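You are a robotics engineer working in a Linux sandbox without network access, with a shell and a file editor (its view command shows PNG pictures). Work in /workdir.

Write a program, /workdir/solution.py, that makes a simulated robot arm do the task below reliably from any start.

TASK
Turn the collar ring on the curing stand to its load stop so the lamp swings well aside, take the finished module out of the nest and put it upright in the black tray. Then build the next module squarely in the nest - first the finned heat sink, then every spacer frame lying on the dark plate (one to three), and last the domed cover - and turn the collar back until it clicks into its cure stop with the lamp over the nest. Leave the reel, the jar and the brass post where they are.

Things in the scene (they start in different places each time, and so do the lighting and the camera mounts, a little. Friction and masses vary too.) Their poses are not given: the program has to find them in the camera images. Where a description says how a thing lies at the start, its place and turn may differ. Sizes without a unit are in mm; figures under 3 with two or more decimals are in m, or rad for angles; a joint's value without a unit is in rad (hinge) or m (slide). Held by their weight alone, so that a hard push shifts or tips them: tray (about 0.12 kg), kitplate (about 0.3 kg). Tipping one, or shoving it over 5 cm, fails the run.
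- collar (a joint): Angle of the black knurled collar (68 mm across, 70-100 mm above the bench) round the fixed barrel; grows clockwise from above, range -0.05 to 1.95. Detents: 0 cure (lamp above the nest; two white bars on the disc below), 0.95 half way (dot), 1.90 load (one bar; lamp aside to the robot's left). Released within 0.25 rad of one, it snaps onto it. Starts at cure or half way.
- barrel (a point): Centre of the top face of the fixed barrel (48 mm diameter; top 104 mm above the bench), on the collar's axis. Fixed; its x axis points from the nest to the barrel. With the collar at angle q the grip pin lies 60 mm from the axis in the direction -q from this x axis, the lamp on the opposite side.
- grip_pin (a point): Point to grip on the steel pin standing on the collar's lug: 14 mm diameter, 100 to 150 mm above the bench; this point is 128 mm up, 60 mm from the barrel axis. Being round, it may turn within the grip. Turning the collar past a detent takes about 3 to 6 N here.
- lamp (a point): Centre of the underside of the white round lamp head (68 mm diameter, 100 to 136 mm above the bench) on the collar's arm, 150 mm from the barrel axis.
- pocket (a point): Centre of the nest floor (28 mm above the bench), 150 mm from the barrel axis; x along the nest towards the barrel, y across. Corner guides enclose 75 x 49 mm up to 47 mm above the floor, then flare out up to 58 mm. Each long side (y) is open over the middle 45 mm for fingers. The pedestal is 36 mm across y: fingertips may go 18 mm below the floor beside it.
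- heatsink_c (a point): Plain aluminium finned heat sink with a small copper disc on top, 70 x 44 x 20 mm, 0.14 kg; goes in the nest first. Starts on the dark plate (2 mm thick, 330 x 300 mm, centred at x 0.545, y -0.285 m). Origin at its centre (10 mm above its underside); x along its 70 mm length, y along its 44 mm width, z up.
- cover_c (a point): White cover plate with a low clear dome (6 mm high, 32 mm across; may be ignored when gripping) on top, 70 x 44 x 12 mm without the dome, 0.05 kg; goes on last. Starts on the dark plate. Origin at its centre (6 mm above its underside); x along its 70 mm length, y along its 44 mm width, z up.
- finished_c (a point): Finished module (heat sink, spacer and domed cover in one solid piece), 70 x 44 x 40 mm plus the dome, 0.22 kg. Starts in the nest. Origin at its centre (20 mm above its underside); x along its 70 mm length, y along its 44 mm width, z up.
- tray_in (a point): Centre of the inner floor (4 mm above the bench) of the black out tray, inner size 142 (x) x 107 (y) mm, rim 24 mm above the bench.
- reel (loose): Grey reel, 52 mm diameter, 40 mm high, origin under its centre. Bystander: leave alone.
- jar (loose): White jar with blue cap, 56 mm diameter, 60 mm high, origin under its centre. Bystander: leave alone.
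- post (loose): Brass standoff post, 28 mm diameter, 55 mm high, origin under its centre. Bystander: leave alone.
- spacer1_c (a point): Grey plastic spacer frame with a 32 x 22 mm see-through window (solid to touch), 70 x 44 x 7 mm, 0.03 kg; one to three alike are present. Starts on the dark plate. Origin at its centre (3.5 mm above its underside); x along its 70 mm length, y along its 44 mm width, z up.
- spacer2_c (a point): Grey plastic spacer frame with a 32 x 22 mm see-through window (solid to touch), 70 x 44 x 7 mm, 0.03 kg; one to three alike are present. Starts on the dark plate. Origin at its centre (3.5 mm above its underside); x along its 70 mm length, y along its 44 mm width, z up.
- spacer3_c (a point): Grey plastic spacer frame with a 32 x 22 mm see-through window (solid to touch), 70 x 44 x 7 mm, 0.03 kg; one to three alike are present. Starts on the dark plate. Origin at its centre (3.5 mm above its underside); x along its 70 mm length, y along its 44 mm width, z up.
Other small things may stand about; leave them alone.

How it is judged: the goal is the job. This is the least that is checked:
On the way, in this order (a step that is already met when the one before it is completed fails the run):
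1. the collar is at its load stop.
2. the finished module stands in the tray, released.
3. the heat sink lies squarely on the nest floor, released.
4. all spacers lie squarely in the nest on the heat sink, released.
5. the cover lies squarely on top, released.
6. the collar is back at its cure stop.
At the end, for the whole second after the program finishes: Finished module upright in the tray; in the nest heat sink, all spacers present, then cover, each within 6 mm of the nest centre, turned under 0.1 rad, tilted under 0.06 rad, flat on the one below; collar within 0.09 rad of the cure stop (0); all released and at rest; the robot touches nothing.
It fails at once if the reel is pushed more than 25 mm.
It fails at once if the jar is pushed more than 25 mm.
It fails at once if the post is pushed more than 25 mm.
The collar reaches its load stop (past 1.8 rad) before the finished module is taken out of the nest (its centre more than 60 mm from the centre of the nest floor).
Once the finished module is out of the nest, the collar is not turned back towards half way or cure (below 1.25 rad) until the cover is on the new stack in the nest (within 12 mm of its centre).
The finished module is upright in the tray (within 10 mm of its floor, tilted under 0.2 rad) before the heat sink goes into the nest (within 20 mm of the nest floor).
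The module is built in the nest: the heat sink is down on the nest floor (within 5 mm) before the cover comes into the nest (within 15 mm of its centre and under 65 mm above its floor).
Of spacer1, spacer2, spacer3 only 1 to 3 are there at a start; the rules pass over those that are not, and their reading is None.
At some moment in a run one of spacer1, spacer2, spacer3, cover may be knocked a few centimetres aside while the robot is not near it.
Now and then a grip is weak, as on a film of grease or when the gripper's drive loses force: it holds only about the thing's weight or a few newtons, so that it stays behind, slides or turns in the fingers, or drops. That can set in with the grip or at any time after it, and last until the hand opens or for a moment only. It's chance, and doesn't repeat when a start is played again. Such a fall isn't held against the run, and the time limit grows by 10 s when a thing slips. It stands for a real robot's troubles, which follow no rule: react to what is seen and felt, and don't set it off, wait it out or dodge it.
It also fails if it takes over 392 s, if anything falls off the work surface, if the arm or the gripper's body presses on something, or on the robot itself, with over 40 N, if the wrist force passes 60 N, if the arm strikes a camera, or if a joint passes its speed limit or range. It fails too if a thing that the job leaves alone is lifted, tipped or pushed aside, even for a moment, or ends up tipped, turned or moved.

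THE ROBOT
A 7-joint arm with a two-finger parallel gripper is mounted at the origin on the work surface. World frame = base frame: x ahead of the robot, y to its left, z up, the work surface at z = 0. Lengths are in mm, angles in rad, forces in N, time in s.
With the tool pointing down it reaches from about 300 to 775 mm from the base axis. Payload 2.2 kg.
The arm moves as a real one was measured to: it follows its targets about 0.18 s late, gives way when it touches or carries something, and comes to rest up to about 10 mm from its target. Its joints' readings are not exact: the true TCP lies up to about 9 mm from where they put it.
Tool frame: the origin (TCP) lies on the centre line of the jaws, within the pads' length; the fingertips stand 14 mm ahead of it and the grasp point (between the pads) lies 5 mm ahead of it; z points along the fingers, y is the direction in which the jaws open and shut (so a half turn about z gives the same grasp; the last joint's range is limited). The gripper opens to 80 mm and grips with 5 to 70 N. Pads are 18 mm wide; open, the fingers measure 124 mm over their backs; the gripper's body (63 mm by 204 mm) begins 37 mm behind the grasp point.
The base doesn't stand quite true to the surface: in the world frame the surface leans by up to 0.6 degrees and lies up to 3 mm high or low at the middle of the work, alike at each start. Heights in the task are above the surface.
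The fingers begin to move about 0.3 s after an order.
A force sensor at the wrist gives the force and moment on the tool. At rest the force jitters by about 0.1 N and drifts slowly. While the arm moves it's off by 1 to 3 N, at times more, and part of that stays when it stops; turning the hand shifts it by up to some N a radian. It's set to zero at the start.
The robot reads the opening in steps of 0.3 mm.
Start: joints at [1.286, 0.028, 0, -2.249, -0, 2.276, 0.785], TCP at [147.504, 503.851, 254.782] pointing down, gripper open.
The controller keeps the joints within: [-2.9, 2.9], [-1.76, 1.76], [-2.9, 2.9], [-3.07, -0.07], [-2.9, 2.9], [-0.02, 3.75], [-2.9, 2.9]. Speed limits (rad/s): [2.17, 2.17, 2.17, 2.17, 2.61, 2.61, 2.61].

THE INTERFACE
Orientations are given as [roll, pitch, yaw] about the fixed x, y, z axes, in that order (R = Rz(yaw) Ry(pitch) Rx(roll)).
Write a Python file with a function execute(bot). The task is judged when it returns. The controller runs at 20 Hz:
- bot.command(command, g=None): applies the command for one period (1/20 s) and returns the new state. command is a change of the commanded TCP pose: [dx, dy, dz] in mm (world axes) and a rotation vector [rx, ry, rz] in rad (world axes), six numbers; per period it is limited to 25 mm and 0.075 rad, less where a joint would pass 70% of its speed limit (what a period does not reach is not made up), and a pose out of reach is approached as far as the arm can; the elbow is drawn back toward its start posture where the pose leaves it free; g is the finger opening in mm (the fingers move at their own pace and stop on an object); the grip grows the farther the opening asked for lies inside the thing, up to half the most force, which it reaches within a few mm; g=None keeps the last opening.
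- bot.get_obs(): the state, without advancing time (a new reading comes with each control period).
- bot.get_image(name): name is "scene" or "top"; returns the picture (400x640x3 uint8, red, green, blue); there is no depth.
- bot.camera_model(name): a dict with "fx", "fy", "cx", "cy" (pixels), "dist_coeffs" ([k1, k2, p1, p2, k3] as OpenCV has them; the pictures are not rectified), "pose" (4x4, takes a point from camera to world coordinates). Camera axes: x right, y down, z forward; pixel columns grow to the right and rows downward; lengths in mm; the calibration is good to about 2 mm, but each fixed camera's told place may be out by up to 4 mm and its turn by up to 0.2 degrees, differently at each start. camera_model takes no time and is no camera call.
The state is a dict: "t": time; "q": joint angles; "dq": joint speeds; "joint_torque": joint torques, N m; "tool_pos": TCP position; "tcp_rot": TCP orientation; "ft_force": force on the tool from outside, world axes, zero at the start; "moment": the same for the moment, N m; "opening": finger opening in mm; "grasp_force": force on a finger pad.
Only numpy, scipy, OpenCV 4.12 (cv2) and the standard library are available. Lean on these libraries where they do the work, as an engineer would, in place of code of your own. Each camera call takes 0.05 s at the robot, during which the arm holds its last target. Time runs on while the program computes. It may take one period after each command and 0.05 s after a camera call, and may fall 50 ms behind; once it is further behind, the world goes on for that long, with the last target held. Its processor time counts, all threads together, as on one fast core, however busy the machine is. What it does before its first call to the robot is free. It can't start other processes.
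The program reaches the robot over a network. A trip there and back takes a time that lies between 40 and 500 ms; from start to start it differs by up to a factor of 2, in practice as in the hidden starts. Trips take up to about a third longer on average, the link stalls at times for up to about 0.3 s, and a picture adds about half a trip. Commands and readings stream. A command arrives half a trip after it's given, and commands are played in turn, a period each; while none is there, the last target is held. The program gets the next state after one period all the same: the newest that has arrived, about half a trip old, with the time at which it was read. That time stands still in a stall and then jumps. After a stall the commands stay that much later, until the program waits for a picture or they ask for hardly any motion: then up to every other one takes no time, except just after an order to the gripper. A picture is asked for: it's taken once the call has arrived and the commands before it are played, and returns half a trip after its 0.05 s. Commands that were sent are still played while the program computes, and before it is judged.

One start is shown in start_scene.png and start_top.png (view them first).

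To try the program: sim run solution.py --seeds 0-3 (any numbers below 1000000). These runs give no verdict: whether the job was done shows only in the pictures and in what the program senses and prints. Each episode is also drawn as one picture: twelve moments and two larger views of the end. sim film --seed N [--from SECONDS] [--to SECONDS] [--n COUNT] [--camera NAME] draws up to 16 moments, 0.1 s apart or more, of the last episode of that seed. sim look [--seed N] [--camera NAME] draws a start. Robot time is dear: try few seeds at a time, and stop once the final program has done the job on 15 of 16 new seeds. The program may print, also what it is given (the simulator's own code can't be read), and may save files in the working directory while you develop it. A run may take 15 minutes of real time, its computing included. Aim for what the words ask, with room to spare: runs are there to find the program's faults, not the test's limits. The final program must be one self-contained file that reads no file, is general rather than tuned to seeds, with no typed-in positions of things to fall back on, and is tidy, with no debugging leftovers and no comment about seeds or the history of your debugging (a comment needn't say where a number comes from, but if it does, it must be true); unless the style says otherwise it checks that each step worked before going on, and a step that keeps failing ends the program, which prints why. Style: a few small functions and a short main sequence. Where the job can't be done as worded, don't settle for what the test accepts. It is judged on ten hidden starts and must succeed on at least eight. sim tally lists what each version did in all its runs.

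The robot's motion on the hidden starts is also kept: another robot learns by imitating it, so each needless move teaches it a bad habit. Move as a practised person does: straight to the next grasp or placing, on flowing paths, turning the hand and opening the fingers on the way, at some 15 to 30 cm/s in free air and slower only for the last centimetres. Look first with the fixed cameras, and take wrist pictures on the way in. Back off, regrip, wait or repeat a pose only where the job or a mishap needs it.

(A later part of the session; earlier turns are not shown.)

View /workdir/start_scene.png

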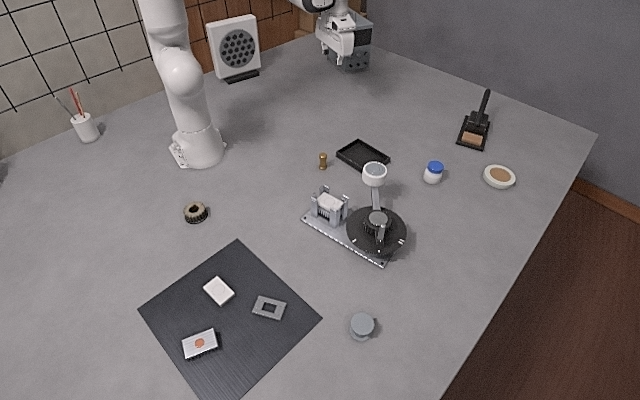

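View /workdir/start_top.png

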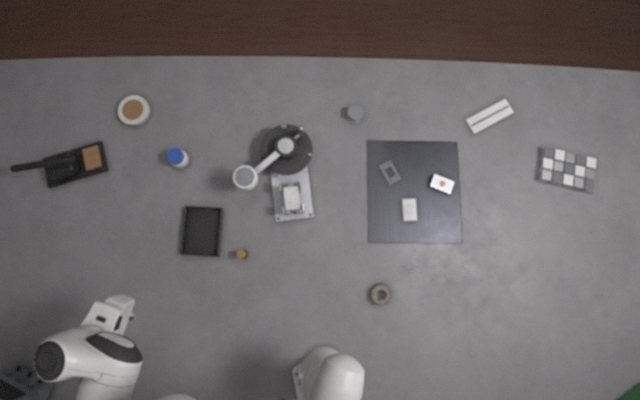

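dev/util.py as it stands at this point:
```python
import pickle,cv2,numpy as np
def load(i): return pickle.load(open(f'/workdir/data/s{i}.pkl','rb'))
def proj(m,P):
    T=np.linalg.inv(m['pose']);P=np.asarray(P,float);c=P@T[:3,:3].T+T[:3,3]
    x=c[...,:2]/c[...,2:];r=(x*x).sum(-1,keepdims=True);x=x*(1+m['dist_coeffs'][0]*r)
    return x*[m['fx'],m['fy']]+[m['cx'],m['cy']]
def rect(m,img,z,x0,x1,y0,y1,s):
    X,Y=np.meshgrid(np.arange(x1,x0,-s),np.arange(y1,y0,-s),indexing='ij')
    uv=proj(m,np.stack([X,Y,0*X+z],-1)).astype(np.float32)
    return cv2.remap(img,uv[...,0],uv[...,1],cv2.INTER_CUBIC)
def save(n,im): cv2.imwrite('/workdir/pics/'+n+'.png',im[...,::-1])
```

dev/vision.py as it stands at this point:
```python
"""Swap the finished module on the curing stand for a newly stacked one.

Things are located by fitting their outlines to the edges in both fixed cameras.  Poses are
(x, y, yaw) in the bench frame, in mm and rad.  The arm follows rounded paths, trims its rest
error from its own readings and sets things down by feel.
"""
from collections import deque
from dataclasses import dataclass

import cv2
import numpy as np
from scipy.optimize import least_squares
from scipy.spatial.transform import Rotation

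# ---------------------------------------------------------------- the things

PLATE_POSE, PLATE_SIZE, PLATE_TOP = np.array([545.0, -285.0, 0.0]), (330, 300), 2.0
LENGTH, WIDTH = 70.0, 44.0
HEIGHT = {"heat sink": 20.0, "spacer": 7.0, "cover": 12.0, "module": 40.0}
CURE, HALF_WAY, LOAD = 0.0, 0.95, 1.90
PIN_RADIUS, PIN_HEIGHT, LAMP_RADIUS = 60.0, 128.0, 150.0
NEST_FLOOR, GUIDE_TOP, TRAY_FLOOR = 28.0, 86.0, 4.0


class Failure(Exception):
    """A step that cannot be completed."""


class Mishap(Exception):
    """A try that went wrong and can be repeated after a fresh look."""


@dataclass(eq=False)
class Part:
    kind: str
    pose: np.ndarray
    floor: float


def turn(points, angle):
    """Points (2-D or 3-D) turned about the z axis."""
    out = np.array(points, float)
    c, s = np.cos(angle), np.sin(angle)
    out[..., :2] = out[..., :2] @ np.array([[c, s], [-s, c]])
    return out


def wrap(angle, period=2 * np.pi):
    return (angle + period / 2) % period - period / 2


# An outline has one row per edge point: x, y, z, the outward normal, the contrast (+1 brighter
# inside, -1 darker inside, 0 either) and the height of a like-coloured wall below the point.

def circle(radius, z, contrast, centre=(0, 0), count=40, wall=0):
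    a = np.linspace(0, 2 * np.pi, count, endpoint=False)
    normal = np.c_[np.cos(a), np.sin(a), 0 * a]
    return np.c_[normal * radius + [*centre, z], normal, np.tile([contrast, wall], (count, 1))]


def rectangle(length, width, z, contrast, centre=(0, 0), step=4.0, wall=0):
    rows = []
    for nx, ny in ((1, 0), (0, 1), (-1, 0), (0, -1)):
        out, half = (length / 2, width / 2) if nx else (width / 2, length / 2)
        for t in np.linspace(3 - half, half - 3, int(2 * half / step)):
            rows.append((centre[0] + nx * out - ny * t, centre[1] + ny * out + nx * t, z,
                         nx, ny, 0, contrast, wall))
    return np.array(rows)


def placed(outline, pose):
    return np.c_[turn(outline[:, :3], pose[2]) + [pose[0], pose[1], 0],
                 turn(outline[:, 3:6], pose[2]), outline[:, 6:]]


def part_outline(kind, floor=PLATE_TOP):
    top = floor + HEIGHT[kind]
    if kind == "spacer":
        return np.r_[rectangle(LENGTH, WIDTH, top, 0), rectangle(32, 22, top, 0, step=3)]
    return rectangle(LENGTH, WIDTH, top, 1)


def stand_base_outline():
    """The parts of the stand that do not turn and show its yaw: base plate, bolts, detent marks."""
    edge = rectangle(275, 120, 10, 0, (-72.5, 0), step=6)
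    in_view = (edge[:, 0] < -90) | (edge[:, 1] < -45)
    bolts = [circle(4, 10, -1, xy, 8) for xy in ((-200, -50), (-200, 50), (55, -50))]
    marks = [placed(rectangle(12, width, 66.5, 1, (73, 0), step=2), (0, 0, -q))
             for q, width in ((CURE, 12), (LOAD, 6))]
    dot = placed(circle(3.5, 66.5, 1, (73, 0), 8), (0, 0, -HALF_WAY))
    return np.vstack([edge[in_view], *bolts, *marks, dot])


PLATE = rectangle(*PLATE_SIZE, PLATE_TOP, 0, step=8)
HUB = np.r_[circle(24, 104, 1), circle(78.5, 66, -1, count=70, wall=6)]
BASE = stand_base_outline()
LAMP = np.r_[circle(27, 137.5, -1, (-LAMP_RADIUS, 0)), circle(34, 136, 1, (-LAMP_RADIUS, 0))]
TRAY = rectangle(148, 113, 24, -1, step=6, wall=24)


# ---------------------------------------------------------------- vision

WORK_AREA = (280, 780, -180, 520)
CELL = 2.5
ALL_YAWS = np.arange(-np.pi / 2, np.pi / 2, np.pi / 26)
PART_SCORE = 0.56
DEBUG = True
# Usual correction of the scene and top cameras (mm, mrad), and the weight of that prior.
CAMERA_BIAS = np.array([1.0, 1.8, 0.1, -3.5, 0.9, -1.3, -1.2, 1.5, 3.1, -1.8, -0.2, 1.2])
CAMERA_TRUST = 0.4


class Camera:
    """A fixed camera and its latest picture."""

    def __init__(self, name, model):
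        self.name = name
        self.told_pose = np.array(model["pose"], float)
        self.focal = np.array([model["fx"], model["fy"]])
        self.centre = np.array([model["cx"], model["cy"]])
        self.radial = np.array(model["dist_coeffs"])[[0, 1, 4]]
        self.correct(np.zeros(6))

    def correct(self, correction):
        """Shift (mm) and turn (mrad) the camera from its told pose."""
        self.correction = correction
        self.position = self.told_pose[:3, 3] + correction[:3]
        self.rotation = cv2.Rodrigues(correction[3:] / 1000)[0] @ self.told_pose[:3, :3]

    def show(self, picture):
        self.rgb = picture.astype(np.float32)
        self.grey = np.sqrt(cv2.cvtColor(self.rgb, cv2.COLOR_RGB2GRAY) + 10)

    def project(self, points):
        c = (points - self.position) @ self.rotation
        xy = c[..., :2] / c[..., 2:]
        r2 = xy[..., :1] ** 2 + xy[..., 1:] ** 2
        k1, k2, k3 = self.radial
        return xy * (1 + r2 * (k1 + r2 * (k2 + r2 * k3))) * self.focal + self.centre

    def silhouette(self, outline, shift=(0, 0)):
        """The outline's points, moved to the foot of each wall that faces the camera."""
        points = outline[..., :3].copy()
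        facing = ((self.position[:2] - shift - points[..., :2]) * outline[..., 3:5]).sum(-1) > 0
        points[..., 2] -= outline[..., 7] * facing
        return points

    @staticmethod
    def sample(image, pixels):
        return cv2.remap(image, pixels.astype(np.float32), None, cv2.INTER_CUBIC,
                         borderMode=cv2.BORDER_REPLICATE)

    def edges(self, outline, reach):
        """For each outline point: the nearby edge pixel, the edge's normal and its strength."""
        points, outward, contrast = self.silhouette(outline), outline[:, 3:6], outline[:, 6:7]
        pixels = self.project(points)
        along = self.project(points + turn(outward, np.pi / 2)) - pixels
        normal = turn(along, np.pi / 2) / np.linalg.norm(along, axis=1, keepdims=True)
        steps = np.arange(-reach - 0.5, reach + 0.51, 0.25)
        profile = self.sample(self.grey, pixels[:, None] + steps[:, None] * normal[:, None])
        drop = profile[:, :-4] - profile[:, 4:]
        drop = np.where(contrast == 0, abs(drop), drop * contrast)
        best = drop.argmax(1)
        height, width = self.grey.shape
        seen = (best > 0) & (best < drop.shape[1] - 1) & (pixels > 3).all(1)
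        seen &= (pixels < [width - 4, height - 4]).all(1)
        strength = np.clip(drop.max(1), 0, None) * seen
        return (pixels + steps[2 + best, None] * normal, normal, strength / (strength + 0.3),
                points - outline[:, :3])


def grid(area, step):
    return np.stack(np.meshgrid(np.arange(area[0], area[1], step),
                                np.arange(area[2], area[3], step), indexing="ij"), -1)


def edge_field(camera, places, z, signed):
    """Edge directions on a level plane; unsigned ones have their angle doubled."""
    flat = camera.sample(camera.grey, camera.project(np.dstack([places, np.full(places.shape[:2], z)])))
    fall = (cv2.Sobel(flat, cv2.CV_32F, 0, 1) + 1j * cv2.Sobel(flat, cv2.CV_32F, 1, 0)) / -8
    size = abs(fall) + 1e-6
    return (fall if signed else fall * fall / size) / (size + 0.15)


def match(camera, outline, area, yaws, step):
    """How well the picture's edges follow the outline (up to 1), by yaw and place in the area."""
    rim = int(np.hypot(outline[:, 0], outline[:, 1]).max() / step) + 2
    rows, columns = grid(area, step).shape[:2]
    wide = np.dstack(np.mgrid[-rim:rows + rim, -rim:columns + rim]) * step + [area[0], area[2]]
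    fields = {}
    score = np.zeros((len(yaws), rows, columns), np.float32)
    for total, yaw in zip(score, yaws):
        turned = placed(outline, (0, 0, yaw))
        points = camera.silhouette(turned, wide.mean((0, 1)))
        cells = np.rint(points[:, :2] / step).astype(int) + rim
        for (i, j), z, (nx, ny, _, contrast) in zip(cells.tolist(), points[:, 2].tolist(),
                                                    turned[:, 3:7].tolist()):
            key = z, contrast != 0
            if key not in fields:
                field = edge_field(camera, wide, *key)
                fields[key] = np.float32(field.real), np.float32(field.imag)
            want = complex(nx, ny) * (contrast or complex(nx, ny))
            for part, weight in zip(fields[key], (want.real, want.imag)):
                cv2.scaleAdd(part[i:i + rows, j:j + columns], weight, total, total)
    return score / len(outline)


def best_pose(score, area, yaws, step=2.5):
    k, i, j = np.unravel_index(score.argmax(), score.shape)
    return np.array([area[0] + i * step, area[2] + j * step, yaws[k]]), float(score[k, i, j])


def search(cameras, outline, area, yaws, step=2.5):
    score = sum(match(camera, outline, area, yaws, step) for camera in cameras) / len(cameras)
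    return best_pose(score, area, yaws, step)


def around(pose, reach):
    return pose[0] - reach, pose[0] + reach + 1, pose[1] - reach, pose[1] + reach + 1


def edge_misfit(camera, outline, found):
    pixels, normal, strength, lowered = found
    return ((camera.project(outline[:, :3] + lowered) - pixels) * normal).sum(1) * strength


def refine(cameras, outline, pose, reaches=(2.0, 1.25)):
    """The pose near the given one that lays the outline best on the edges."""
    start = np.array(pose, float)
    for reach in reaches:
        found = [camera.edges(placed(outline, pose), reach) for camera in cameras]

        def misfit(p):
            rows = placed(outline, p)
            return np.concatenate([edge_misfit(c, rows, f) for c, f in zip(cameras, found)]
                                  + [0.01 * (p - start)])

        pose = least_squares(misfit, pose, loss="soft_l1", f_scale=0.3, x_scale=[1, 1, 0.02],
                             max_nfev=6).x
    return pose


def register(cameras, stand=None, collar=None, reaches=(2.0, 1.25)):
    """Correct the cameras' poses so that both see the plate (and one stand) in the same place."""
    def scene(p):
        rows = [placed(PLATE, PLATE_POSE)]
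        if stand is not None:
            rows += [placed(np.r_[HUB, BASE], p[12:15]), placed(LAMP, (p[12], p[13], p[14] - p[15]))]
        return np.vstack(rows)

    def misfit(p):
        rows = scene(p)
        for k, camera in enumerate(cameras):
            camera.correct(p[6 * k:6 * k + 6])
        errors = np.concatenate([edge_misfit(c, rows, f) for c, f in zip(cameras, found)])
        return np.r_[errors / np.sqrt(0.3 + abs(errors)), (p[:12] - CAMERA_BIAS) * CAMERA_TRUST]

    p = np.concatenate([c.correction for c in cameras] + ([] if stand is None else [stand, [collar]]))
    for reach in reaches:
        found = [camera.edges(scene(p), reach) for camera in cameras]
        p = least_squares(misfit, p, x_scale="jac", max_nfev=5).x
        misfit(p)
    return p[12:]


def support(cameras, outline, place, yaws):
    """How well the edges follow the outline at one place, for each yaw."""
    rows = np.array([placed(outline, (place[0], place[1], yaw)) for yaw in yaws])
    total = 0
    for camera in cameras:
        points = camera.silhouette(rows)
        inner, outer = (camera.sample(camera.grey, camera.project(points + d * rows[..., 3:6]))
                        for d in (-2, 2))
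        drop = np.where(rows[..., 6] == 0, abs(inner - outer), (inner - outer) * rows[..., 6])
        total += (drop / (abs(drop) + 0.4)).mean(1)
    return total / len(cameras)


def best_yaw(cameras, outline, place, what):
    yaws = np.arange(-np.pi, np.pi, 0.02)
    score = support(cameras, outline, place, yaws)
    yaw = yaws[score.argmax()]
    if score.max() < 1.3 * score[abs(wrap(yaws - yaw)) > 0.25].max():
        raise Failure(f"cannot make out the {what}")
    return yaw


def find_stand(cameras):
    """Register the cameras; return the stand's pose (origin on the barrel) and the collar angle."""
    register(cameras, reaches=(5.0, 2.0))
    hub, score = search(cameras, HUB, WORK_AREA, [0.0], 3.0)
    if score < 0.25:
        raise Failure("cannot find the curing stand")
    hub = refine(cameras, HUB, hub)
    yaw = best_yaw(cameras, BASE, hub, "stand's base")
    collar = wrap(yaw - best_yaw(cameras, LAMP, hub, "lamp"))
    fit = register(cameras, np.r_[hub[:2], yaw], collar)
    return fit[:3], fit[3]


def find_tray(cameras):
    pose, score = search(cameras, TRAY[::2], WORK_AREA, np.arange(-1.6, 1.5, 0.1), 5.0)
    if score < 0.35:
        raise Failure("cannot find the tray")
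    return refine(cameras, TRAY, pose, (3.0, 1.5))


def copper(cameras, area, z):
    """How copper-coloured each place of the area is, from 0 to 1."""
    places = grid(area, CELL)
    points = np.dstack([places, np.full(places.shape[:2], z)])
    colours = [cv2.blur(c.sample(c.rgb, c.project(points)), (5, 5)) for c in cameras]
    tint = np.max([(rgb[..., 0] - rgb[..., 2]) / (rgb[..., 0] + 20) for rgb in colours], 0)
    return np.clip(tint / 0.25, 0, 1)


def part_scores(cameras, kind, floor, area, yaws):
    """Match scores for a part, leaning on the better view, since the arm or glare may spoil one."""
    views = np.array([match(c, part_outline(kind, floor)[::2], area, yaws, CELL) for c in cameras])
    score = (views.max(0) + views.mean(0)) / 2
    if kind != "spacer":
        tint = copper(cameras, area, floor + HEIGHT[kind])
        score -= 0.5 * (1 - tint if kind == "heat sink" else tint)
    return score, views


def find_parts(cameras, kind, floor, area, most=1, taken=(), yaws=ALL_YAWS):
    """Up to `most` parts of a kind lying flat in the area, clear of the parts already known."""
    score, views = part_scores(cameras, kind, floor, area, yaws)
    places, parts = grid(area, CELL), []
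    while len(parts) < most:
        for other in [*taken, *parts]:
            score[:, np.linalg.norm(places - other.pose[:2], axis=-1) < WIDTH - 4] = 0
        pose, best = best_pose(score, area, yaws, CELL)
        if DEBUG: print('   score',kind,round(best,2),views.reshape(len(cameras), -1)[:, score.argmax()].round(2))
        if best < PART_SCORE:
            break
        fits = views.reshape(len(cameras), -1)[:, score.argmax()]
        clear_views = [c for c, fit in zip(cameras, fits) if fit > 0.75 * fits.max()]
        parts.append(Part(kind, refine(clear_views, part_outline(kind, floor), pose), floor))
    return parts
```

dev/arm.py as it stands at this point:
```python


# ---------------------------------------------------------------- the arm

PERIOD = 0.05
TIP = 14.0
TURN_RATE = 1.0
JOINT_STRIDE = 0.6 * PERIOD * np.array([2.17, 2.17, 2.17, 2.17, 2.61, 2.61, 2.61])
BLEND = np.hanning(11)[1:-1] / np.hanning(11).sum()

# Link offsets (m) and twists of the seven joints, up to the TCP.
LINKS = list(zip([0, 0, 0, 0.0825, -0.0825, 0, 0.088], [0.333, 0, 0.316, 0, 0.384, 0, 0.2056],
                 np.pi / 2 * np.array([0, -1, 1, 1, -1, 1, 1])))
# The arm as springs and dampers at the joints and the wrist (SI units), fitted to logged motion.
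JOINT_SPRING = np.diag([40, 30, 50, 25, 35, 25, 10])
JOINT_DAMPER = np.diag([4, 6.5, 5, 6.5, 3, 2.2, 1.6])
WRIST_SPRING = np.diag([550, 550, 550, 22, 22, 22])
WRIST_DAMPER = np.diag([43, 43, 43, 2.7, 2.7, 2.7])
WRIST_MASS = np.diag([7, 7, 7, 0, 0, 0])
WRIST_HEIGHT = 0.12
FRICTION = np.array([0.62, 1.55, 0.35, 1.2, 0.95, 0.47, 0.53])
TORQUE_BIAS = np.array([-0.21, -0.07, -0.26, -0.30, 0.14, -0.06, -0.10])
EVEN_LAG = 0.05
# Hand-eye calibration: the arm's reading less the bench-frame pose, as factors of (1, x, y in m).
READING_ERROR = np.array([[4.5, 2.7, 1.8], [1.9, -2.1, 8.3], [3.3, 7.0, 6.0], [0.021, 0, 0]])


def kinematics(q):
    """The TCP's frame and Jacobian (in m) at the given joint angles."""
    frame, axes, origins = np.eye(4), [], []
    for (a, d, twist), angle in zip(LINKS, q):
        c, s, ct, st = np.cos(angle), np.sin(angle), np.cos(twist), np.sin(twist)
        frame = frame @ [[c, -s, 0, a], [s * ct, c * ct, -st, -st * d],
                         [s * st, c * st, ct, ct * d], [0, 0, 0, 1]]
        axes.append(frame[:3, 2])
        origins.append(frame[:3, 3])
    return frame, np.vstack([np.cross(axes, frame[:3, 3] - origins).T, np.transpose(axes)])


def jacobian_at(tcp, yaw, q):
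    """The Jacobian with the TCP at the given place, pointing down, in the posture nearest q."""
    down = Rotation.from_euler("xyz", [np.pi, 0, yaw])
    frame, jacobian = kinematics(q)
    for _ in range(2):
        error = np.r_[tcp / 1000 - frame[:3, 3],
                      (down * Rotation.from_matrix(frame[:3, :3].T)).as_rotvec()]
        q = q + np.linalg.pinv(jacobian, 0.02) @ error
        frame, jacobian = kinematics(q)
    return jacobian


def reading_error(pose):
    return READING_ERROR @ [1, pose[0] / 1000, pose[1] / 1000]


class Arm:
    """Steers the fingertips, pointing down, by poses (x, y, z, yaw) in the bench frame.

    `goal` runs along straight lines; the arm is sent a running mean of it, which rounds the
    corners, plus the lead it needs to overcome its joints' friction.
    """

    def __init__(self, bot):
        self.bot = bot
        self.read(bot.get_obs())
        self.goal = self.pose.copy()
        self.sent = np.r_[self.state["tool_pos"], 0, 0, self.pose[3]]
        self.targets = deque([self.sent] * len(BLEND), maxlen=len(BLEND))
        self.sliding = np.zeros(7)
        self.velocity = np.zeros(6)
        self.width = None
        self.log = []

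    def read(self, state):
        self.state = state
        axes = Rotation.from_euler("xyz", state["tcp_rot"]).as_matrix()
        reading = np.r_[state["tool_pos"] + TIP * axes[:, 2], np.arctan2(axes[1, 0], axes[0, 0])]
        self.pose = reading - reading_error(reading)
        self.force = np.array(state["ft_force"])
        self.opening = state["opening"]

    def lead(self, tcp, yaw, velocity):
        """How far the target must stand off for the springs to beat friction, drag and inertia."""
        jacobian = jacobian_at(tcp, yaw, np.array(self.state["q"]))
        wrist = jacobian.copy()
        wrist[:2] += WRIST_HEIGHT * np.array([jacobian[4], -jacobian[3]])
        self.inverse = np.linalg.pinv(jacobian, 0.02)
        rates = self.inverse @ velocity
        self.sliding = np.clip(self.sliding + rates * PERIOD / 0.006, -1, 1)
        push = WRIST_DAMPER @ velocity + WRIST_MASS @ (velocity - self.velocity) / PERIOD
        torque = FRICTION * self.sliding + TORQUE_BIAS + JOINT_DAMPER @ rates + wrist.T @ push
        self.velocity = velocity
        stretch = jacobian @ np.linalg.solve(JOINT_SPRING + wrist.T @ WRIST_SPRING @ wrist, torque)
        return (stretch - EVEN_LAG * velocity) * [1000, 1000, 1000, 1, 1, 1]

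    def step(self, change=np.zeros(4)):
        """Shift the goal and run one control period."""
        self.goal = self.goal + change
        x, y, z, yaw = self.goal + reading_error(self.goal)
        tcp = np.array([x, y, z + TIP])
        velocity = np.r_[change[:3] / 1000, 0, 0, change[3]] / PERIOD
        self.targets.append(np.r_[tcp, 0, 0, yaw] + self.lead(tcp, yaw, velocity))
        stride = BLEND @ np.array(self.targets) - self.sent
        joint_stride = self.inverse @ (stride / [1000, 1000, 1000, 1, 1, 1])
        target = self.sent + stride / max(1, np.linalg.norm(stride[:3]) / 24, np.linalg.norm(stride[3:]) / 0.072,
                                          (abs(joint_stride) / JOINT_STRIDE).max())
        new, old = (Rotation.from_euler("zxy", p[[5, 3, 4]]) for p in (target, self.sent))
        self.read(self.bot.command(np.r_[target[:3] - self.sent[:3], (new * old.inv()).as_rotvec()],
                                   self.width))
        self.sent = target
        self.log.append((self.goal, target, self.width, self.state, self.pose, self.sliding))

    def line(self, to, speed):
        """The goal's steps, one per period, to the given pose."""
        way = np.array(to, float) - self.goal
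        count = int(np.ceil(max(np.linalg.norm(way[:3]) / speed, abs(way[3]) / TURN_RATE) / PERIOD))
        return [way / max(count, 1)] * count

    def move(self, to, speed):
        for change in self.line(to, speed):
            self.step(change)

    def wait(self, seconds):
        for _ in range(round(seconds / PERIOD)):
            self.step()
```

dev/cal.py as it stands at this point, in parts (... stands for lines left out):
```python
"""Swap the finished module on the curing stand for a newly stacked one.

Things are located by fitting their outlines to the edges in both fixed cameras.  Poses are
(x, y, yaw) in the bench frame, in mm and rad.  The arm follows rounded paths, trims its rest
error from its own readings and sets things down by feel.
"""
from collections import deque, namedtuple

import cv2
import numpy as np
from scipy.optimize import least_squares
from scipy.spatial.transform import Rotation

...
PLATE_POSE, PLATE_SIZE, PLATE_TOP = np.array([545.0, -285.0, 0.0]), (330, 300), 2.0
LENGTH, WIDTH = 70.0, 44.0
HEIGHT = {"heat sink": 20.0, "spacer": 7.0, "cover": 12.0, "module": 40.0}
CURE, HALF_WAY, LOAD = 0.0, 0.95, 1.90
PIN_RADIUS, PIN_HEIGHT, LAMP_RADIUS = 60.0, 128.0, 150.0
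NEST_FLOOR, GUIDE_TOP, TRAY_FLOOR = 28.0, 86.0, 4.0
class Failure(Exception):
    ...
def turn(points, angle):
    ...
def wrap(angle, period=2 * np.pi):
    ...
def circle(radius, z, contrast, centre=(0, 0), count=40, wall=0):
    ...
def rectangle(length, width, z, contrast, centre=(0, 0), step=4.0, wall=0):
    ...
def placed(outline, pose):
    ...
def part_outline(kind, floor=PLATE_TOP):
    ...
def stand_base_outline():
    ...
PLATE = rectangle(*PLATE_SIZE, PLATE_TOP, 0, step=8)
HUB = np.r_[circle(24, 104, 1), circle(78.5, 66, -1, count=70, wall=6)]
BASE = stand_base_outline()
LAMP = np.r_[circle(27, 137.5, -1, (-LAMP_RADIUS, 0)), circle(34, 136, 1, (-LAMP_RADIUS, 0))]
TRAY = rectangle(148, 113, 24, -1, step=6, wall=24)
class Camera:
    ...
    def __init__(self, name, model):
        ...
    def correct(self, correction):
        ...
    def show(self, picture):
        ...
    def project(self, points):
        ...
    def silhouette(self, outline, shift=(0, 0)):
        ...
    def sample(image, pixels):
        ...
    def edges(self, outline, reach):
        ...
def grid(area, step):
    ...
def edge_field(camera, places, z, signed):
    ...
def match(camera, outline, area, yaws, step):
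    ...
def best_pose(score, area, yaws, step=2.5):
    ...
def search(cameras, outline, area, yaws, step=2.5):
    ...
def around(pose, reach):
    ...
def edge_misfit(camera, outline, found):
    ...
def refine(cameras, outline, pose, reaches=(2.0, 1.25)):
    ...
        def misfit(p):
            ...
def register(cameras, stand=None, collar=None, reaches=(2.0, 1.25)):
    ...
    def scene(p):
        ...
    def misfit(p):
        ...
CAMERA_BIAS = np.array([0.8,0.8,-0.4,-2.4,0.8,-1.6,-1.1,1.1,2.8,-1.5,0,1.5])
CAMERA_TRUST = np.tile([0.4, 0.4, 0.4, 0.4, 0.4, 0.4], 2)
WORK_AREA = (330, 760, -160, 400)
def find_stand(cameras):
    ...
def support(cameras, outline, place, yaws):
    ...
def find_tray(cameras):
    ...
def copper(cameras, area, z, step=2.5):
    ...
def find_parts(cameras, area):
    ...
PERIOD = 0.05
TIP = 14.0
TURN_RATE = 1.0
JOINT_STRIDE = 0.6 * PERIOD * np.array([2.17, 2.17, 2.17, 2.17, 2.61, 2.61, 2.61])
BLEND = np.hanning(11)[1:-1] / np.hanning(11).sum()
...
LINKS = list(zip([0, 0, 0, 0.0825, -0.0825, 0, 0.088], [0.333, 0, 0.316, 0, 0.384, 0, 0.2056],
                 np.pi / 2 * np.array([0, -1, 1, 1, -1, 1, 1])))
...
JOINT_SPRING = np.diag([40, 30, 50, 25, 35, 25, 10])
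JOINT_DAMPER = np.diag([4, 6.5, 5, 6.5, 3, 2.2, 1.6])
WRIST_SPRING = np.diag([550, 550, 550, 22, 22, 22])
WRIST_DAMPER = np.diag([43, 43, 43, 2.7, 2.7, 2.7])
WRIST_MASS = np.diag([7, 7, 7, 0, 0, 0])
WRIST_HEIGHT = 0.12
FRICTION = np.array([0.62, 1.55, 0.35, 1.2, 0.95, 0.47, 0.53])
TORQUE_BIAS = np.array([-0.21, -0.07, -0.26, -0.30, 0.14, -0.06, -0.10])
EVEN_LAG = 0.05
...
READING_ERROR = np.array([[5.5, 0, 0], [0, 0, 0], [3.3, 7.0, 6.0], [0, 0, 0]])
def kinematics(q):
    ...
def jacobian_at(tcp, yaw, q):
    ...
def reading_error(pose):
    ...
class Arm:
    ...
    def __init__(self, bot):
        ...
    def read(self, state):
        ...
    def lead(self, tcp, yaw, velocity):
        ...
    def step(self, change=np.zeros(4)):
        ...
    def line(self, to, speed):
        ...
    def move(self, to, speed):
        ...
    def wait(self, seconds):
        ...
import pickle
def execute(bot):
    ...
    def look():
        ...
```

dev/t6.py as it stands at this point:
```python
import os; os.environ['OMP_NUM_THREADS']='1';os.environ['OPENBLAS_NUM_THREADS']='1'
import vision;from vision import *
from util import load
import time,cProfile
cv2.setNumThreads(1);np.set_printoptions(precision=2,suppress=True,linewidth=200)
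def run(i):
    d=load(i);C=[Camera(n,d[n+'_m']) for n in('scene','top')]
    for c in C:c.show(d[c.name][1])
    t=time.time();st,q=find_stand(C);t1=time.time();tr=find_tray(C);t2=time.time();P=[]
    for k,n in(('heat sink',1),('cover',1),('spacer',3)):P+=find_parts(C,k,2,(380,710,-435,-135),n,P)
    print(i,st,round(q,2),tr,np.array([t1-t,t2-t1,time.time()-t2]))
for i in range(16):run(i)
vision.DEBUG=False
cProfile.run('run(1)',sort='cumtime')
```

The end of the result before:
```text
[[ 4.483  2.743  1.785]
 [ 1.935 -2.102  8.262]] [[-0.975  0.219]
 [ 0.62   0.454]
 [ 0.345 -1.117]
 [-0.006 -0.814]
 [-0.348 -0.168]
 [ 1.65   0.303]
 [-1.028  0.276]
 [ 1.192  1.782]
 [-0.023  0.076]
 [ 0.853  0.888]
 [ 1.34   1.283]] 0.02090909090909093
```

```bash
cd /workdir/dev; cat > t7.py <<'E'
from vision import *
from util import load
np.set_printoptions(precision=2,suppress=True,linewidth=200)
d=load(7);C=[Camera(n,d[n+'_m']) for n in('scene','top')]
for im in(0,1):
  for c in C:c.show(d[c.name][im])
  find_stand(C)
  for n in(26,30,60):
    for sub in(1,2):
      y=np.arange(-np.pi/2,np.pi/2,np.pi/n);print(im,n,sub,search(C,part_outline('spacer')[::sub],(380,710,-435,-135),y))
E
python3 t7.py
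```

```text
0 26 1 (array([ 662.5 , -252.5 ,    1.33]), 0.8217552304267883)
0 26 2 (array([ 662.5 , -250.  ,    1.33]), 0.8193435668945312)
0 30 1 (array([ 662.5 , -252.5 ,    1.36]), 0.8017085790634155)
0 30 2 (array([ 662.5 , -250.  ,    1.36]), 0.803991436958313)
0 60 1 (array([ 662.5 , -252.5 ,    1.31]), 0.8323644399642944)
0 60 2 (array([ 662.5 , -250.  ,    1.31]), 0.8390176892280579)
1 26 1 (array([ 662.5 , -252.5 ,    1.33]), 0.8242981433868408)
1 26 2 (array([ 662.5 , -250.  ,    1.33]), 0.8265851736068726)
1 30 1 (array([ 662.5 , -252.5 ,    1.36]), 0.803473949432373)
1 30 2 (array([ 662.5 , -250.  ,    1.36]), 0.8019729852676392)
1 60 1 (array([ 662.5 , -252.5 ,    1.31]), 0.8365529775619507)
1 60 2 (array([ 662.5 , -250.  ,    1.31]), 0.8406049609184265)
```

```bash
cd /workdir/dev; python3 - <<'E'
s=open('vision.py').read()
a=s.index("def part_scores");b=s.index("def find_parts")
s=s[:a]+'''def part_scores(cameras, kind, floor, area, yaws):
    """Each camera's match scores for a part; the window and the copper tell the kinds apart."""
    top = floor + HEIGHT[kind]

    def scores(outline):
        return np.array([match(camera, outline, area, yaws, CELL) for camera in cameras])

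    views = scores(rectangle(LENGTH, WIDTH, top, int(kind != "spacer"), step=7))
    if kind == "spacer":
        return np.minimum(views, scores(rectangle(*WINDOW, top, 0, step=5)))
    if kind == "cover":
        views -= 0.7 * np.clip(scores(rectangle(*WINDOW, top, 0, step=5)) - 0.25, 0, 1)
    tint = copper(cameras, area, top)
    return views - 0.5 * (1 - tint if kind == "heat sink" else tint)


'''+s[b:]
s=s.replace("    score, views = part_scores(cameras, kind, floor, area, yaws)\n","    views = part_scores(cameras, kind, floor, area, yaws)\n    score = (views.max(0) + views.mean(0)) / 2  # the arm or glare may spoil one view\n")
s=s.replace("rectangle(32, 22, top","rectangle(*WINDOW, top").replace("LENGTH, WIDTH = 70.0, 44.0","LENGTH, WIDTH, WINDOW = 70.0, 44.0, (32.0, 22.0)").replace("PART_SCORE = 0.56","PART_SCORE = 0.5")
open('vision.py','w').write(s)
E
sed -i "s/(('heat sink',1),('cover',1),('spacer',3))/(('heat sink',2),('cover',2),('spacer',4))/; s/,n,P)/,n)/; /cProfile.run/d" t6.py; python3 t6.py | awk '/score/{printf "%s |",substr($0,9);next}{print $1}'
cat > task.py <<'E'

    def feel_down(self, z, speed):
        """Lower the goal to z; stop early, and say so, if the hand meets resistance."""
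        for change in self.line([*self.goal[:2], z, self.goal[3]], speed):
            self.step(change)
            if self.force[2] > BLOCKED_FORCE:
                self.stop()
                return False
        return True

    def stop(self):
        """Drop what is left of the present move and stay where the hand is."""
        self.step(np.r_[self.pose[:3] - self.goal[:3], 0], jump=True)
        self.targets.extend([self.targets[-1]] * len(BLEND))

    def arrive(self, slack):
        """Wait until the hand is within `slack` of the goal's height, or has come to rest."""
        heights = {}
        for _ in range(60):
            heights[self.state["t"]] = self.pose[2]
            recent = list(heights.values())[-8:]
            if self.pose[2] < self.goal[2] + slack or (len(heights) > 12 and np.ptp(recent) < 0.3):
                return
            self.step()
            if self.force[2] > 2 * BLOCKED_FORCE:
                return self.stop()

    def grip(self, size, squeeze=8.0):
        """Close on a thing of the given size and feel that it is held."""
        self.width = size - squeeze
        firm = 0
        for _ in range(36):
            self.step()
            held = abs(self.opening - size) < 2.5 and self.state["grasp_force"] > FIRM_GRIP
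            firm = firm + 1 if held else 0
            if firm == 2:
                self.held = size
                return
        raise Mishap(f"no firm grip: {self.opening:.0f} mm, {self.state['grasp_force']:.0f} N")

    def release(self, width):
        self.held, self.width = None, width
        self.step()

    def await_open(self):
        for _ in range(30):
            if self.opening > self.width - 8:
                return
            self.step()
        raise Failure("the fingers do not open")


# ---------------------------------------------------------------- the cell

FAST, NEAR, SLOW = 260.0, 130.0, 50.0  # mm/s
# How far above a part's underside the fingertips grip it.  The heat sink is taken near its top
# so that the gripper's body clears the nest's guides.
GRIP_HEIGHT = {"heat sink": 13.0, "spacer": 2.0, "cover": 3.0, "module": 22.0}
OPEN_ACROSS, OPEN_ALONG, OPEN_PIN = 62.0, 80.0, 40.0
TRIES = 5


class Cell:
    """The robot, its cameras and what they know about the things on the bench."""

    def __init__(self, bot):
        self.bot = bot
        self.cameras = [Camera(name, bot.camera_model(name)) for name in ("scene", "top")]
        self.look()
        self.stand, self.collar = find_stand(self.cameras)
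        self.nest = self.stand + np.r_[turn([-LAMP_RADIUS, 0], self.stand[2]), 0]
        self.tray = find_tray(self.cameras)
        self.loose = []
        for kind, most in (("heat sink", 1), ("cover", 1), ("spacer", 3)):
            found = find_parts(self.cameras, kind, PLATE_TOP, plate_area(0), most, self.loose)
            if not found:
                raise Failure(f"cannot find a {kind} on the plate")
            self.loose += found
        self.stack = 0.0
        self.arm = Arm(bot)

    def look(self):
        for camera in self.cameras:
            camera.show(self.bot.get_image(camera.name))

    def pin(self, collar):
        return self.stand[:2] + turn([PIN_RADIUS, 0], self.stand[2] - collar)

    def obstacles(self, without=None):
        """Points (x, y, top height) on everything that stands in the hand's way."""
        fixed = np.vstack([circle(79, 66, 0), circle(34, 104, 0, count=16),
                           rectangle(275, 120, 10, 0, (-72.5, 0), step=15),
                           rectangle(94, 68, GUIDE_TOP, 0, (-LAMP_RADIUS, 0), step=10)])
        turning = np.vstack([circle(8, 150, 0, (PIN_RADIUS, 0), 8), circle(34, 138, 0, (-LAMP_RADIUS, 0), 16),
                             rectangle(100, 20, 115, 0, (-75, 0), step=10)])
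        rows = [placed(fixed, self.stand), placed(turning, self.stand - [0, 0, self.collar]),
                placed(TRAY[::2], self.tray)]
        rows += [placed(rectangle(LENGTH + 1, WIDTH + 1, p.floor + HEIGHT[p.kind], 0, step=8), p.pose)
                 for p in self.loose if p is not without]
        return np.vstack(rows)[:, :3]


def plate_area(extra):
    (x, y, _), (length, width) = PLATE_POSE, PLATE_SIZE
    return x - length / 2 - extra, x + length / 2 + extra, y - width / 2 - extra, y + width / 2 + extra


def floor_at(pose):
    return PLATE_TOP if (abs(pose[:2] - PLATE_POSE[:2]) < np.divide(PLATE_SIZE, 2) + 15).all() else 0.0


def hand_boxes(opening, hang=None):
    """The hand and its load as boxes: half sizes along x and y, underside above the fingertips."""
    boxes = [(10, opening / 2 + 13, 0), (13, opening / 2 + 22, 19), (32, 102, 46)]
    if hang is not None:
        halves = (WIDTH / 2, LENGTH / 2) if opening > LENGTH - 3 else (LENGTH / 2, WIDTH / 2)
        boxes.append((*halves, -hang))
    return boxes


def lowest(obstacles, poses, boxes, margin):
    """For each hand pose (x, y, yaw), the least fingertip height that clears the obstacles."""
    poses = np.atleast_2d(poses)
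    dx, dy = (obstacles[:, k] - poses[:, k, None] for k in (0, 1))
    c, s = np.cos(poses[:, 2:]), np.sin(poses[:, 2:])
    x, y = abs(c * dx + s * dy), abs(c * dy - s * dx)
    return np.max([np.where((x < hx + margin) & (y < hy + margin), obstacles[:, 2] - up, 0).max(1)
                   for hx, hy, up in boxes], 0)


def hand_yaw(yaw, near):
    """Of the two equivalent hand yaws, the one closer to `near`."""
    return near + wrap(yaw - near, np.pi)


def travel(cell, to, hang=None, without=None):
    """Lift, then fly on a low arch over the obstacles to just above the pose `to`."""
    arm = cell.arm
    start, to = arm.goal, np.array(to, float)
    shares = np.linspace(0, 1, 31)
    poses = start + shares[:, None] * (to - start)
    boxes = hand_boxes(max(arm.opening, arm.width) if hang is None else arm.opening, hang)
    heights = lowest(cell.obstacles(without), poses[:, [0, 1, 3]], boxes, 18) + 28
    heights[0] = max(heights[0], start[2])
    heights[-1] = max(heights[-1], to[2] + 45)
    poses[:, 2] = heights
    arm.move(poses[0], NEAR)
    k = 0
    while k < len(shares) - 1:
        slopes = (heights[k + 1:] - heights[k]) / (shares[k + 1:] - shares[k])
        k += 1 + np.flatnonzero(slopes > slopes.max() - 1e-6)[-1]
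        arm.move(poses[k], FAST)


def reach_down(arm, z, what):
    """Lower the open hand round a thing."""
    if not (arm.feel_down(min(z + 28, arm.goal[2]), NEAR) and arm.feel_down(z, SLOW)):
        raise Mishap(f"a finger landed on something at the {what}")
    arm.arrive(2.5)
    if arm.pose[2] > z + 3.5:
        raise Mishap(f"could not get down to the {what}")


def step_back(cell):
    """Open, draw the hand up and towards the base, out of the cameras' way, and look."""
    arm = cell.arm
    arm.stop()
    arm.release(max(arm.width, OPEN_ACROSS))
    arm.await_open()
    bearing = np.arctan2(arm.goal[1], arm.goal[0])
    bearing += 0.5 if bearing < 0.15 else -0.5
    arm.move([*arm.goal[:2], max(arm.goal[2], 200), arm.goal[3]], NEAR)
    arm.move([*turn([320, 0], bearing), 230, cell.stand[2]], FAST)
    arm.wait(0.5)
    cell.look()


# ---------------------------------------------------------------- the steps

def crank(cell, target):
    """Take the pin, carry it round the barrel to the target angle and let go."""
    arm = cell.arm
    z, yaw = PIN_HEIGHT - 9, cell.stand[2] - HALF_WAY  # the jaws push along the arc's middle
    arm.width = OPEN_PIN
    travel(cell, [*cell.pin(cell.collar), z, yaw])
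    reach_down(arm, z, "pin")
    arm.grip(PIN_WIDTH, squeeze=2.0)
    end = target + 0.06 * np.sign(target - cell.collar)
    for angle in np.linspace(cell.collar, end, int(abs(end - cell.collar) / 0.085) + 2)[1:]:
        arm.step(np.r_[cell.pin(angle) - arm.goal[:2], 0, 0])
        if np.linalg.norm(arm.force) > 30:
            raise Mishap("the collar resists")
    for _ in range(30):
        if np.linalg.norm(arm.pose[:2] - cell.pin(target)) < 0.1 * PIN_RADIUS:
            break
        arm.step()
    else:
        raise Mishap("the collar stopped short")
    if DEBUG: print('  crank',arm.pose[:2]-cell.pin(target),arm.force,arm.opening,arm.state['grasp_force'])
    arm.release(OPEN_PIN)


def read_collar(cell):
    return wrap(cell.stand[2] - best_yaw(cell.cameras, LAMP, cell.stand, "lamp"))


def turn_collar(cell, target):
    for _ in range(TRIES):
        try:
            crank(cell, target)
            cell.look()
        except Mishap as mishap:
            print(f"turning the collar: {mishap}")
            step_back(cell)
        try:
            cell.collar = read_collar(cell)
        except Failure:
            step_back(cell)
            cell.collar = read_collar(cell)
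        if DEBUG: print('  collar',cell.collar)
        cell.arm.await_open()
        if abs(cell.collar - target) < 0.15:
            return
    raise Failure("the collar does not reach its stop")


def pick(cell, part, size=WIDTH):
    """Grip a part across its width or its length; return its pose as seen from the fingertips."""
    arm = cell.arm
    yaw = hand_yaw(part.pose[2] + (np.pi / 2 if size == LENGTH else 0), cell.stand[2])
    z = part.floor + GRIP_HEIGHT[part.kind]
    arm.width = OPEN_ALONG if size == LENGTH else OPEN_ACROSS
    travel(cell, [*part.pose[:2], z, yaw], without=part)
    reach_down(arm, z, part.kind)
    arm.grip(size)
    along = turn(part.pose[:2] - arm.pose[:2], -arm.pose[3])[0]
    if DEBUG: print('  pick %.1f'%arm.state['t'],part.kind,(arm.pose-[*part.pose[:2],z,yaw]).round(2))
    return Hold(along, arm.pose[2] - part.floor, size)


def carry(cell, part, hold, pose, floor):
    """Bring the held part down onto a floor; return how far above it the part came to rest."""
    arm = cell.arm
    z = floor + hold.hang
    travel(cell, [*(pose[:2] - turn([hold.along, 0], pose[2])), z, pose[2]], hold.hang, part)
    if arm.feel_down(z + 70, NEAR) if arm.goal[2] > z + 90 else True:
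        if arm.feel_down(z - 2.5, SLOW):
            arm.arrive(3.3)
    if DEBUG: print('  seat %.1f'%arm.state['t'],part.kind,(arm.pose-arm.goal).round(2),round(arm.pose[2]-z,1),arm.force.round(1))
    return arm.pose[2] - z


def free_spot(cell, part, yaw, clear_hand):
    """The nearest pose on the plate where the part can be put down and gripped across."""
    x0, x1, y0, y1 = plate_area(-45)
    spots = np.array([(x, y, yaw + d) for x in np.arange(x0, x1, 12) for y in np.arange(y0, y1, 12)
                      for d in (-0.5, 0, 0.5)])
    obstacles, height = cell.obstacles(part), PLATE_TOP + GRIP_HEIGHT[part.kind]
    free = lowest(obstacles, spots, clear_hand, 8) < PLATE_TOP
    across = spots + [0, 0, np.pi / 2 if clear_hand[-1][1] > WIDTH / 2 else 0]
    free &= lowest(obstacles, across, hand_boxes(OPEN_ACROSS), 12) < height
    if not free.any():
        raise Failure(f"no room on the plate for the {part.kind}")
    cost = np.linalg.norm(spots[:, :2] - part.pose[:2], axis=1) + 40 * abs(spots[:, 2] - yaw)
    return spots[np.where(free, cost, np.inf).argmin()]


def put_on_plate(cell, part, hold):
    """Set the held part down on a free spot of the plate."""
    arm = cell.arm
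    width = OPEN_ALONG if hold.size == LENGTH else OPEN_ACROSS
    boxes = hand_boxes(width)[:3] + hand_boxes(hold.size, hold.hang)[3:]
    spot = free_spot(cell, part, arm.goal[3], boxes)
    gap = carry(cell, part, hold, spot, PLATE_TOP)
    centre = arm.pose[:2] + turn([hold.along, 0], arm.pose[3])
    part.pose = np.r_[centre, arm.pose[3] + (np.pi / 2 if hold.size == LENGTH else 0)]
    part.floor = PLATE_TOP
    if gap > SEATED:
        raise Mishap("it did not come down flat on the plate")
    arm.release(width)
    arm.await_open()


def has_room(cell, part, size):
    """Whether the open hand fits round the part, across its width or along its length."""
    pose = part.pose + [0, 0, np.pi / 2 if size == LENGTH else 0]
    boxes = hand_boxes(OPEN_ALONG if size == LENGTH else OPEN_ACROSS)
    obstacles, z = cell.obstacles(part), part.floor + GRIP_HEIGHT[part.kind]
    return max(lowest(obstacles, pose, boxes[:2], 0), lowest(obstacles, pose, boxes[2:], 5) + 1) < z


def into_nest(cell, part):
    """One try at adding a part to the stack."""
    if not has_room(cell, part, WIDTH):
        if not has_room(cell, part, LENGTH):
            raise Failure(f"no room for the hand at the {part.kind}")
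        put_on_plate(cell, part, pick(cell, part, LENGTH))
    hold = pick(cell, part)
    gap = carry(cell, part, hold, cell.nest, NEST_FLOOR + cell.stack)
    if gap > SEATED:
        put_on_plate(cell, part, hold)
        raise Mishap(f"it stuck {gap:.0f} mm above the stack")


def into_tray(cell, module):
    """One try at standing the module in the tray, as near its middle as the lamp allows."""
    spots = np.array([(*(cell.tray[:2] + turn([x, y], cell.tray[2])), hand_yaw(cell.tray[2], cell.stand[2]) + d)
                      for d in (0, -0.4, 0.4) for y in (0, -12, 12) for x in (0, -12, 12, -22, 22)])
    body = lowest(cell.obstacles(), spots, hand_boxes(OPEN_ACROSS)[2:], 20)
    hold = pick(cell, module)
    gap = carry(cell, module, hold, spots[body.argmin()], TRAY_FLOOR)
    if gap > SEATED:
        raise Mishap(f"it touched down {gap:.0f} mm early")


def check_loose_parts(cell):
    """Update the waiting parts from the latest pictures; return whether all were seen."""
    moved = []
    for part in cell.loose:
        seen = find_parts(cell.cameras, part.kind, part.floor, around(part.pose, 3),
                          yaws=part.pose[2] + np.array([0.0]))
        if not seen or np.linalg.norm(seen[0].pose[:2] - part.pose[:2]) > 2.5:
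            moved.append(part)
    return all([find_again(cell, part, around(part.pose, 100), moved) for part in list(moved)])


def find_again(cell, part, area, lost):
    known = [p for p in cell.loose if p not in lost]
    seen = find_parts(cell.cameras, part.kind, floor_at(part.pose), area, taken=known)
    if seen:
        print(f"the {part.kind} lies {np.linalg.norm(seen[0].pose[:2] - part.pose[:2]):.0f} mm from where it was")
        part.floor = floor_at(seen[0].pose)
        part.pose = seen[0].pose
        lost.remove(part)
    return bool(seen)


def lies_at(cell, kind, floor, pose, reach, yaws):
    return find_parts(cell.cameras, kind, floor, around(pose, reach), yaws=yaws)


def let_go_and_look(cell):
    """Open the fingers and, while they move, check on the parts that are still waiting."""
    cell.arm.release(OPEN_ACROSS)
    if cell.loose:
        cell.look()
        if not check_loose_parts(cell):
            step_back(cell)
            if not check_loose_parts(cell):
                raise Failure("a part has gone from the plate")
    cell.arm.await_open()


def unload(cell):
    module = Part("module", cell.nest, NEST_FLOOR)
    for _ in range(TRIES):
        try:
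            into_tray(cell, module)
            return let_go_and_look(cell)
        except Mishap as mishap:
            print(f"unloading: {mishap}")
            step_back(cell)
        if lies_at(cell, "module", TRAY_FLOOR, cell.tray, 45, ALL_YAWS):
            check_loose_parts(cell)
            return
        seen = (lies_at(cell, "module", NEST_FLOOR, cell.nest, 3, cell.nest[2:])
                or find_parts(cell.cameras, "module", 0.0, WORK_AREA, taken=cell.loose))
        if not seen:
            raise Failure("the module is nowhere to be seen standing upright")
        module = seen[0]
    raise Failure("the module keeps slipping")


def add_to_stack(cell, kind):
    part = max((p for p in cell.loose if p.kind == kind),
               key=lambda p: (has_room(cell, p, WIDTH), p.pose[1]))
    for _ in range(TRIES):
        try:
            into_nest(cell, part)
            break
        except Mishap as mishap:
            print(f"stacking the {kind}: {mishap}")
            step_back(cell)
        if not (find_again(cell, part, around(part.pose, 100), [part])
                or find_again(cell, part, (300, 760, -480, 300), [part])):
            raise Failure(f"the {kind} is nowhere to be seen lying flat")
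    else:
        raise Failure(f"the {kind} will not go into the nest")
    cell.loose.remove(part)
    cell.stack += HEIGHT[kind]
    let_go_and_look(cell)


def withdraw(arm):
    arm.move(arm.goal + [0, 0, 70, 0], NEAR)
    arm.wait(0.7)


def execute(bot):
    try:
        cell = Cell(bot)
        spacers = sum(part.kind == "spacer" for part in cell.loose)
        turn_collar(cell, LOAD)
        unload(cell)
        for kind in ["heat sink"] + ["spacer"] * spacers + ["cover"]:
            add_to_stack(cell, kind)
        turn_collar(cell, CURE)
        withdraw(cell.arm)
        print(f"done: built a module with {spacers} spacer(s)")
    except Failure as failure:
        print(f"stopped: {failure}")
E
python3 - <<'E'
s=open('arm.py').read()
s=s.replace("def step(self, change=np.zeros(4)):","def step(self, change=np.zeros(4), jump=False):").replace("change[3]] / PERIOD","change[3]] / PERIOD * (not jump)")
s=s.replace("self.pose, self.sliding))\n","self.pose, self.sliding))\n        if self.held and abs(self.opening - self.held) > (1.5 if self.held < 20 else 4):\n            self.held = None\n            raise Mishap(\"it slipped from the fingers\")\n")
s=s.replace("        self.width = None\n","        self.width = self.opening\n        self.held = None\n").replace("self.log = []","self.log = LOG")
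s=s.replace("TIP = 14.0","TIP = 14.0\nBLOCKED_FORCE, FIRM_GRIP = 9.0, 8.0\nPIN_WIDTH = 14.0\nSEATED = 3.0\nLOG = []\nHold = namedtuple('Hold', 'along hang size')")
open('arm.py','w').write(s)
s=open('vision.py').read().replace("import deque","import deque, namedtuple");open('vision.py','w').write(s)
E
cat > wrap.py <<'E'

_execute=execute
def execute(bot):
    import pickle
    shots=[]
    class P:
        def __getattr__(s,n): return getattr(bot,n)
        def get_image(s,n):
            im=bot.get_image(n);shots.append((n,len(LOG),im));return im
    m={n:bot.camera_model(n) for n in('scene','top')};name='/workdir/data/run_%d.pkl'%(m['scene']['pose'][0,3]*100);print(name)
    try:_execute(P())
    finally: pickle.dump(((m,shots),LOG),open(name,'wb'))
E
cat vision.py arm.py task.py wrap.py > try.py; cd ..; sim run dev/try.py --seeds 7
```

```text
 heat sink 0.91 [0.92 0.89] | heat sink 0.46 [0.49 0.37] | cover 0.88 [0.9  0.84] | cover 0.52 [0.36 0.58] | spacer 0.74 [0.76 0.68] | spacer 0.3 [0.36 0.12] |0
 heat sink 0.91 [0.93 0.87] | heat sink 0.44 [0.5  0.24] | cover 0.84 [0.85 0.8 ] | cover 0.49 [0.28 0.56] | spacer 0.77 [0.79 0.72] | spacer 0.75 [0.77 0.69] | spacer 0.68 [0.63 0.69] | spacer 0.37 [0.45 0.16] |1
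 heat sink 0.92 [0.93 0.87] | heat sink 0.46 [0.5  0.34] | cover 0.89 [0.91 0.85] | cover 0.59 [0.55 0.6 ] | spacer 0.81 [0.86 0.67] | spacer 0.78 [0.8  0.71] | spacer 0.29 [0.32 0.2 ] |2
 heat sink 0.88 [0.89 0.84] | heat sink 0.46 [0.47 0.41] | cover 0.83 [0.85 0.8 ] | cover 0.56 [0.42 0.6 ] | spacer 0.78 [0.79 0.75] | spacer 0.78 [0.79 0.74] | spacer 0.33 [0.18 0.38] |3
 heat sink 0.89 [0.9  0.87] | heat sink 0.35 [0.41 0.18] | cover 0.83 [0.79 0.84] | cover 0.49 [0.31 0.55] | spacer 0.68 [0.56 0.73] | spacer 0.68 [0.68 0.67] | spacer 0.67 [0.6 0.7] | spacer 0.31 [0.22 0.34] |4
 heat sink 0.94 [0.96 0.88] | heat sink 0.4 [0.42 0.35] | cover 0.87 [0.88 0.85] | cover 0.52 [0.48 0.54] | spacer 0.86 [0.89 0.76] | spacer 0.3 [0.33 0.21] |5
 heat sink 0.92 [0.93 0.87] | heat sink 0.41 [0.47 0.22] | cover 0.85 [0.86 0.83] | cover 0.53 [0.46 0.55] | spacer 0.74 [0.75 0.72] | spacer 0.64 [0.56 0.67] | spacer 0.31 [0.32 0.31] |6
 heat sink 0.91 [0.92 0.87] | heat sink 0.38 [0.41 0.29] | cover 0.86 [0.87 0.84] | cover 0.57 [0.6  0.49] | spacer 0.76 [0.78 0.7 ] | spacer 0.34 [0.34 0.35] |7
 heat sink 0.89 [0.93 0.79] | heat sink 0.49 [0.53 0.36] | cover 0.83 [0.84 0.79] | cover 0.66 [0.7  0.55] | spacer 0.8 [0.84 0.68] | spacer 0.79 [0.84 0.64] | spacer 0.29 [0.14 0.34] |8
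 heat sink 0.91 [0.92 0.88] | heat sink 0.46 [0.52 0.29] | cover 0.82 [0.84 0.77] | cover 0.53 [0.47 0.55] | spacer 0.81 [0.83 0.73] | spacer 0.73 [0.72 0.73] | spacer 0.3 [0.25 0.31] |9
 heat sink 0.91 [0.92 0.88] | heat sink 0.43 [0.48 0.29] | cover 0.88 [0.89 0.84] | cover 0.49 [0.55 0.31] | spacer 0.73 [0.76 0.64] | spacer 0.3 [0.36 0.12] |10
 heat sink 0.92 [0.94 0.85] | heat sink 0.41 [0.51 0.11] | cover 0.83 [0.84 0.81] | cover 0.53 [0.46 0.56] | spacer 0.75 [0.75 0.74] | spacer 0.31 [0.24 0.33] |11
 heat sink 0.93 [0.95 0.87] | heat sink 0.41 [0.43 0.35] | cover 0.89 [0.91 0.84] | cover 0.55 [0.6  0.41] | spacer 0.81 [0.86 0.67] | spacer 0.79 [0.83 0.68] | spacer 0.75 [0.8  0.62] | spacer 0.28 [0.35 0.05] |12
 heat sink 0.92 [0.93 0.88] | heat sink 0.41 [0.46 0.25] | cover 0.89 [0.91 0.85] | cover 0.51 [0.46 0.52] | spacer 0.78 [0.81 0.7 ] | spacer 0.28 [0.34 0.13] |13
 heat sink 0.89 [0.9  0.88] | heat sink 0.4 [0.43 0.31] | cover 0.86 [0.86 0.85] | cover 0.61 [0.64 0.51] | spacer 0.82 [0.86 0.68] | spacer 0.81 [0.84 0.71] | spacer 0.27 [0.29 0.22] |14
 heat sink 0.85 [0.94 0.58] | heat sink 0.36 [0.44 0.1 ] | cover 0.83 [0.86 0.73] | cover 0.39 [0.43 0.29] | spacer 0.73 [0.87 0.31] | spacer 0.25 [0.32 0.06] |15
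seed 7: ran (59.9 s, 0.3 s of it while the program computed)
  peaks (forces smoothed over 0.04 s; joint_speed as a share of its limit): {'wrist_N': 13.69, 'joint_speed': 0.53}
  printed:
    /workdir/data/run_89213.pkl
       score heat sink 0.91 [0.92 0.87]
       score cover 0.86 [0.87 0.84]
       score spacer 0.75 [0.78 0.69]
       score spacer 0.24 [0.26 0.18]
    turning the collar: the collar stopped short
      collar 1.887136162463328
      pick 15.4 module [-0.91 -0.52 -1.56  0.02]
      seat 18.7 module [0.86 0.48 0.36 0.02] 1.9 [-0.   0.3 -1.6]
       score heat sink 0.93 [0.95 0.88]
       score cover 0.87 [0.88 0.84]
       score spacer 0.78 [0.81 0.69]
      pick 24.3 heat sink [-0.15  2.7  -0.72  0.01]
      seat 28.2 heat sink [ 0.18 -0.01  3.08  0.02] 0.6 [-2.6  0.2  8.7]
       score cover 0.87 [0.88 0.83]
       score spacer 0.78 [0.81 0.69]
      pick 33.2 spacer [-0.87 -0.02  0.07  0.01]
      seat 37.1 spacer [0.22 0.02 3.03 0.02] 0.5 [ 0.6 -1.2  2.2]
       score cover 0.86 [0.87 0.84]
      pick 42.3 cover [0.29 2.3  0.01 0.  ]
      seat 46.2 cover [-1.88 -1.44  2.8   0.02] 0.3 [-3.6  0.4 10. ]
    turning the collar: it slipped from the fingers
      collar 0.027136162463326396
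    done: built a module with 1 spacer(s)
seed 7 drawn, picture: /workdir/pics/film_23_7.png
1 run
```

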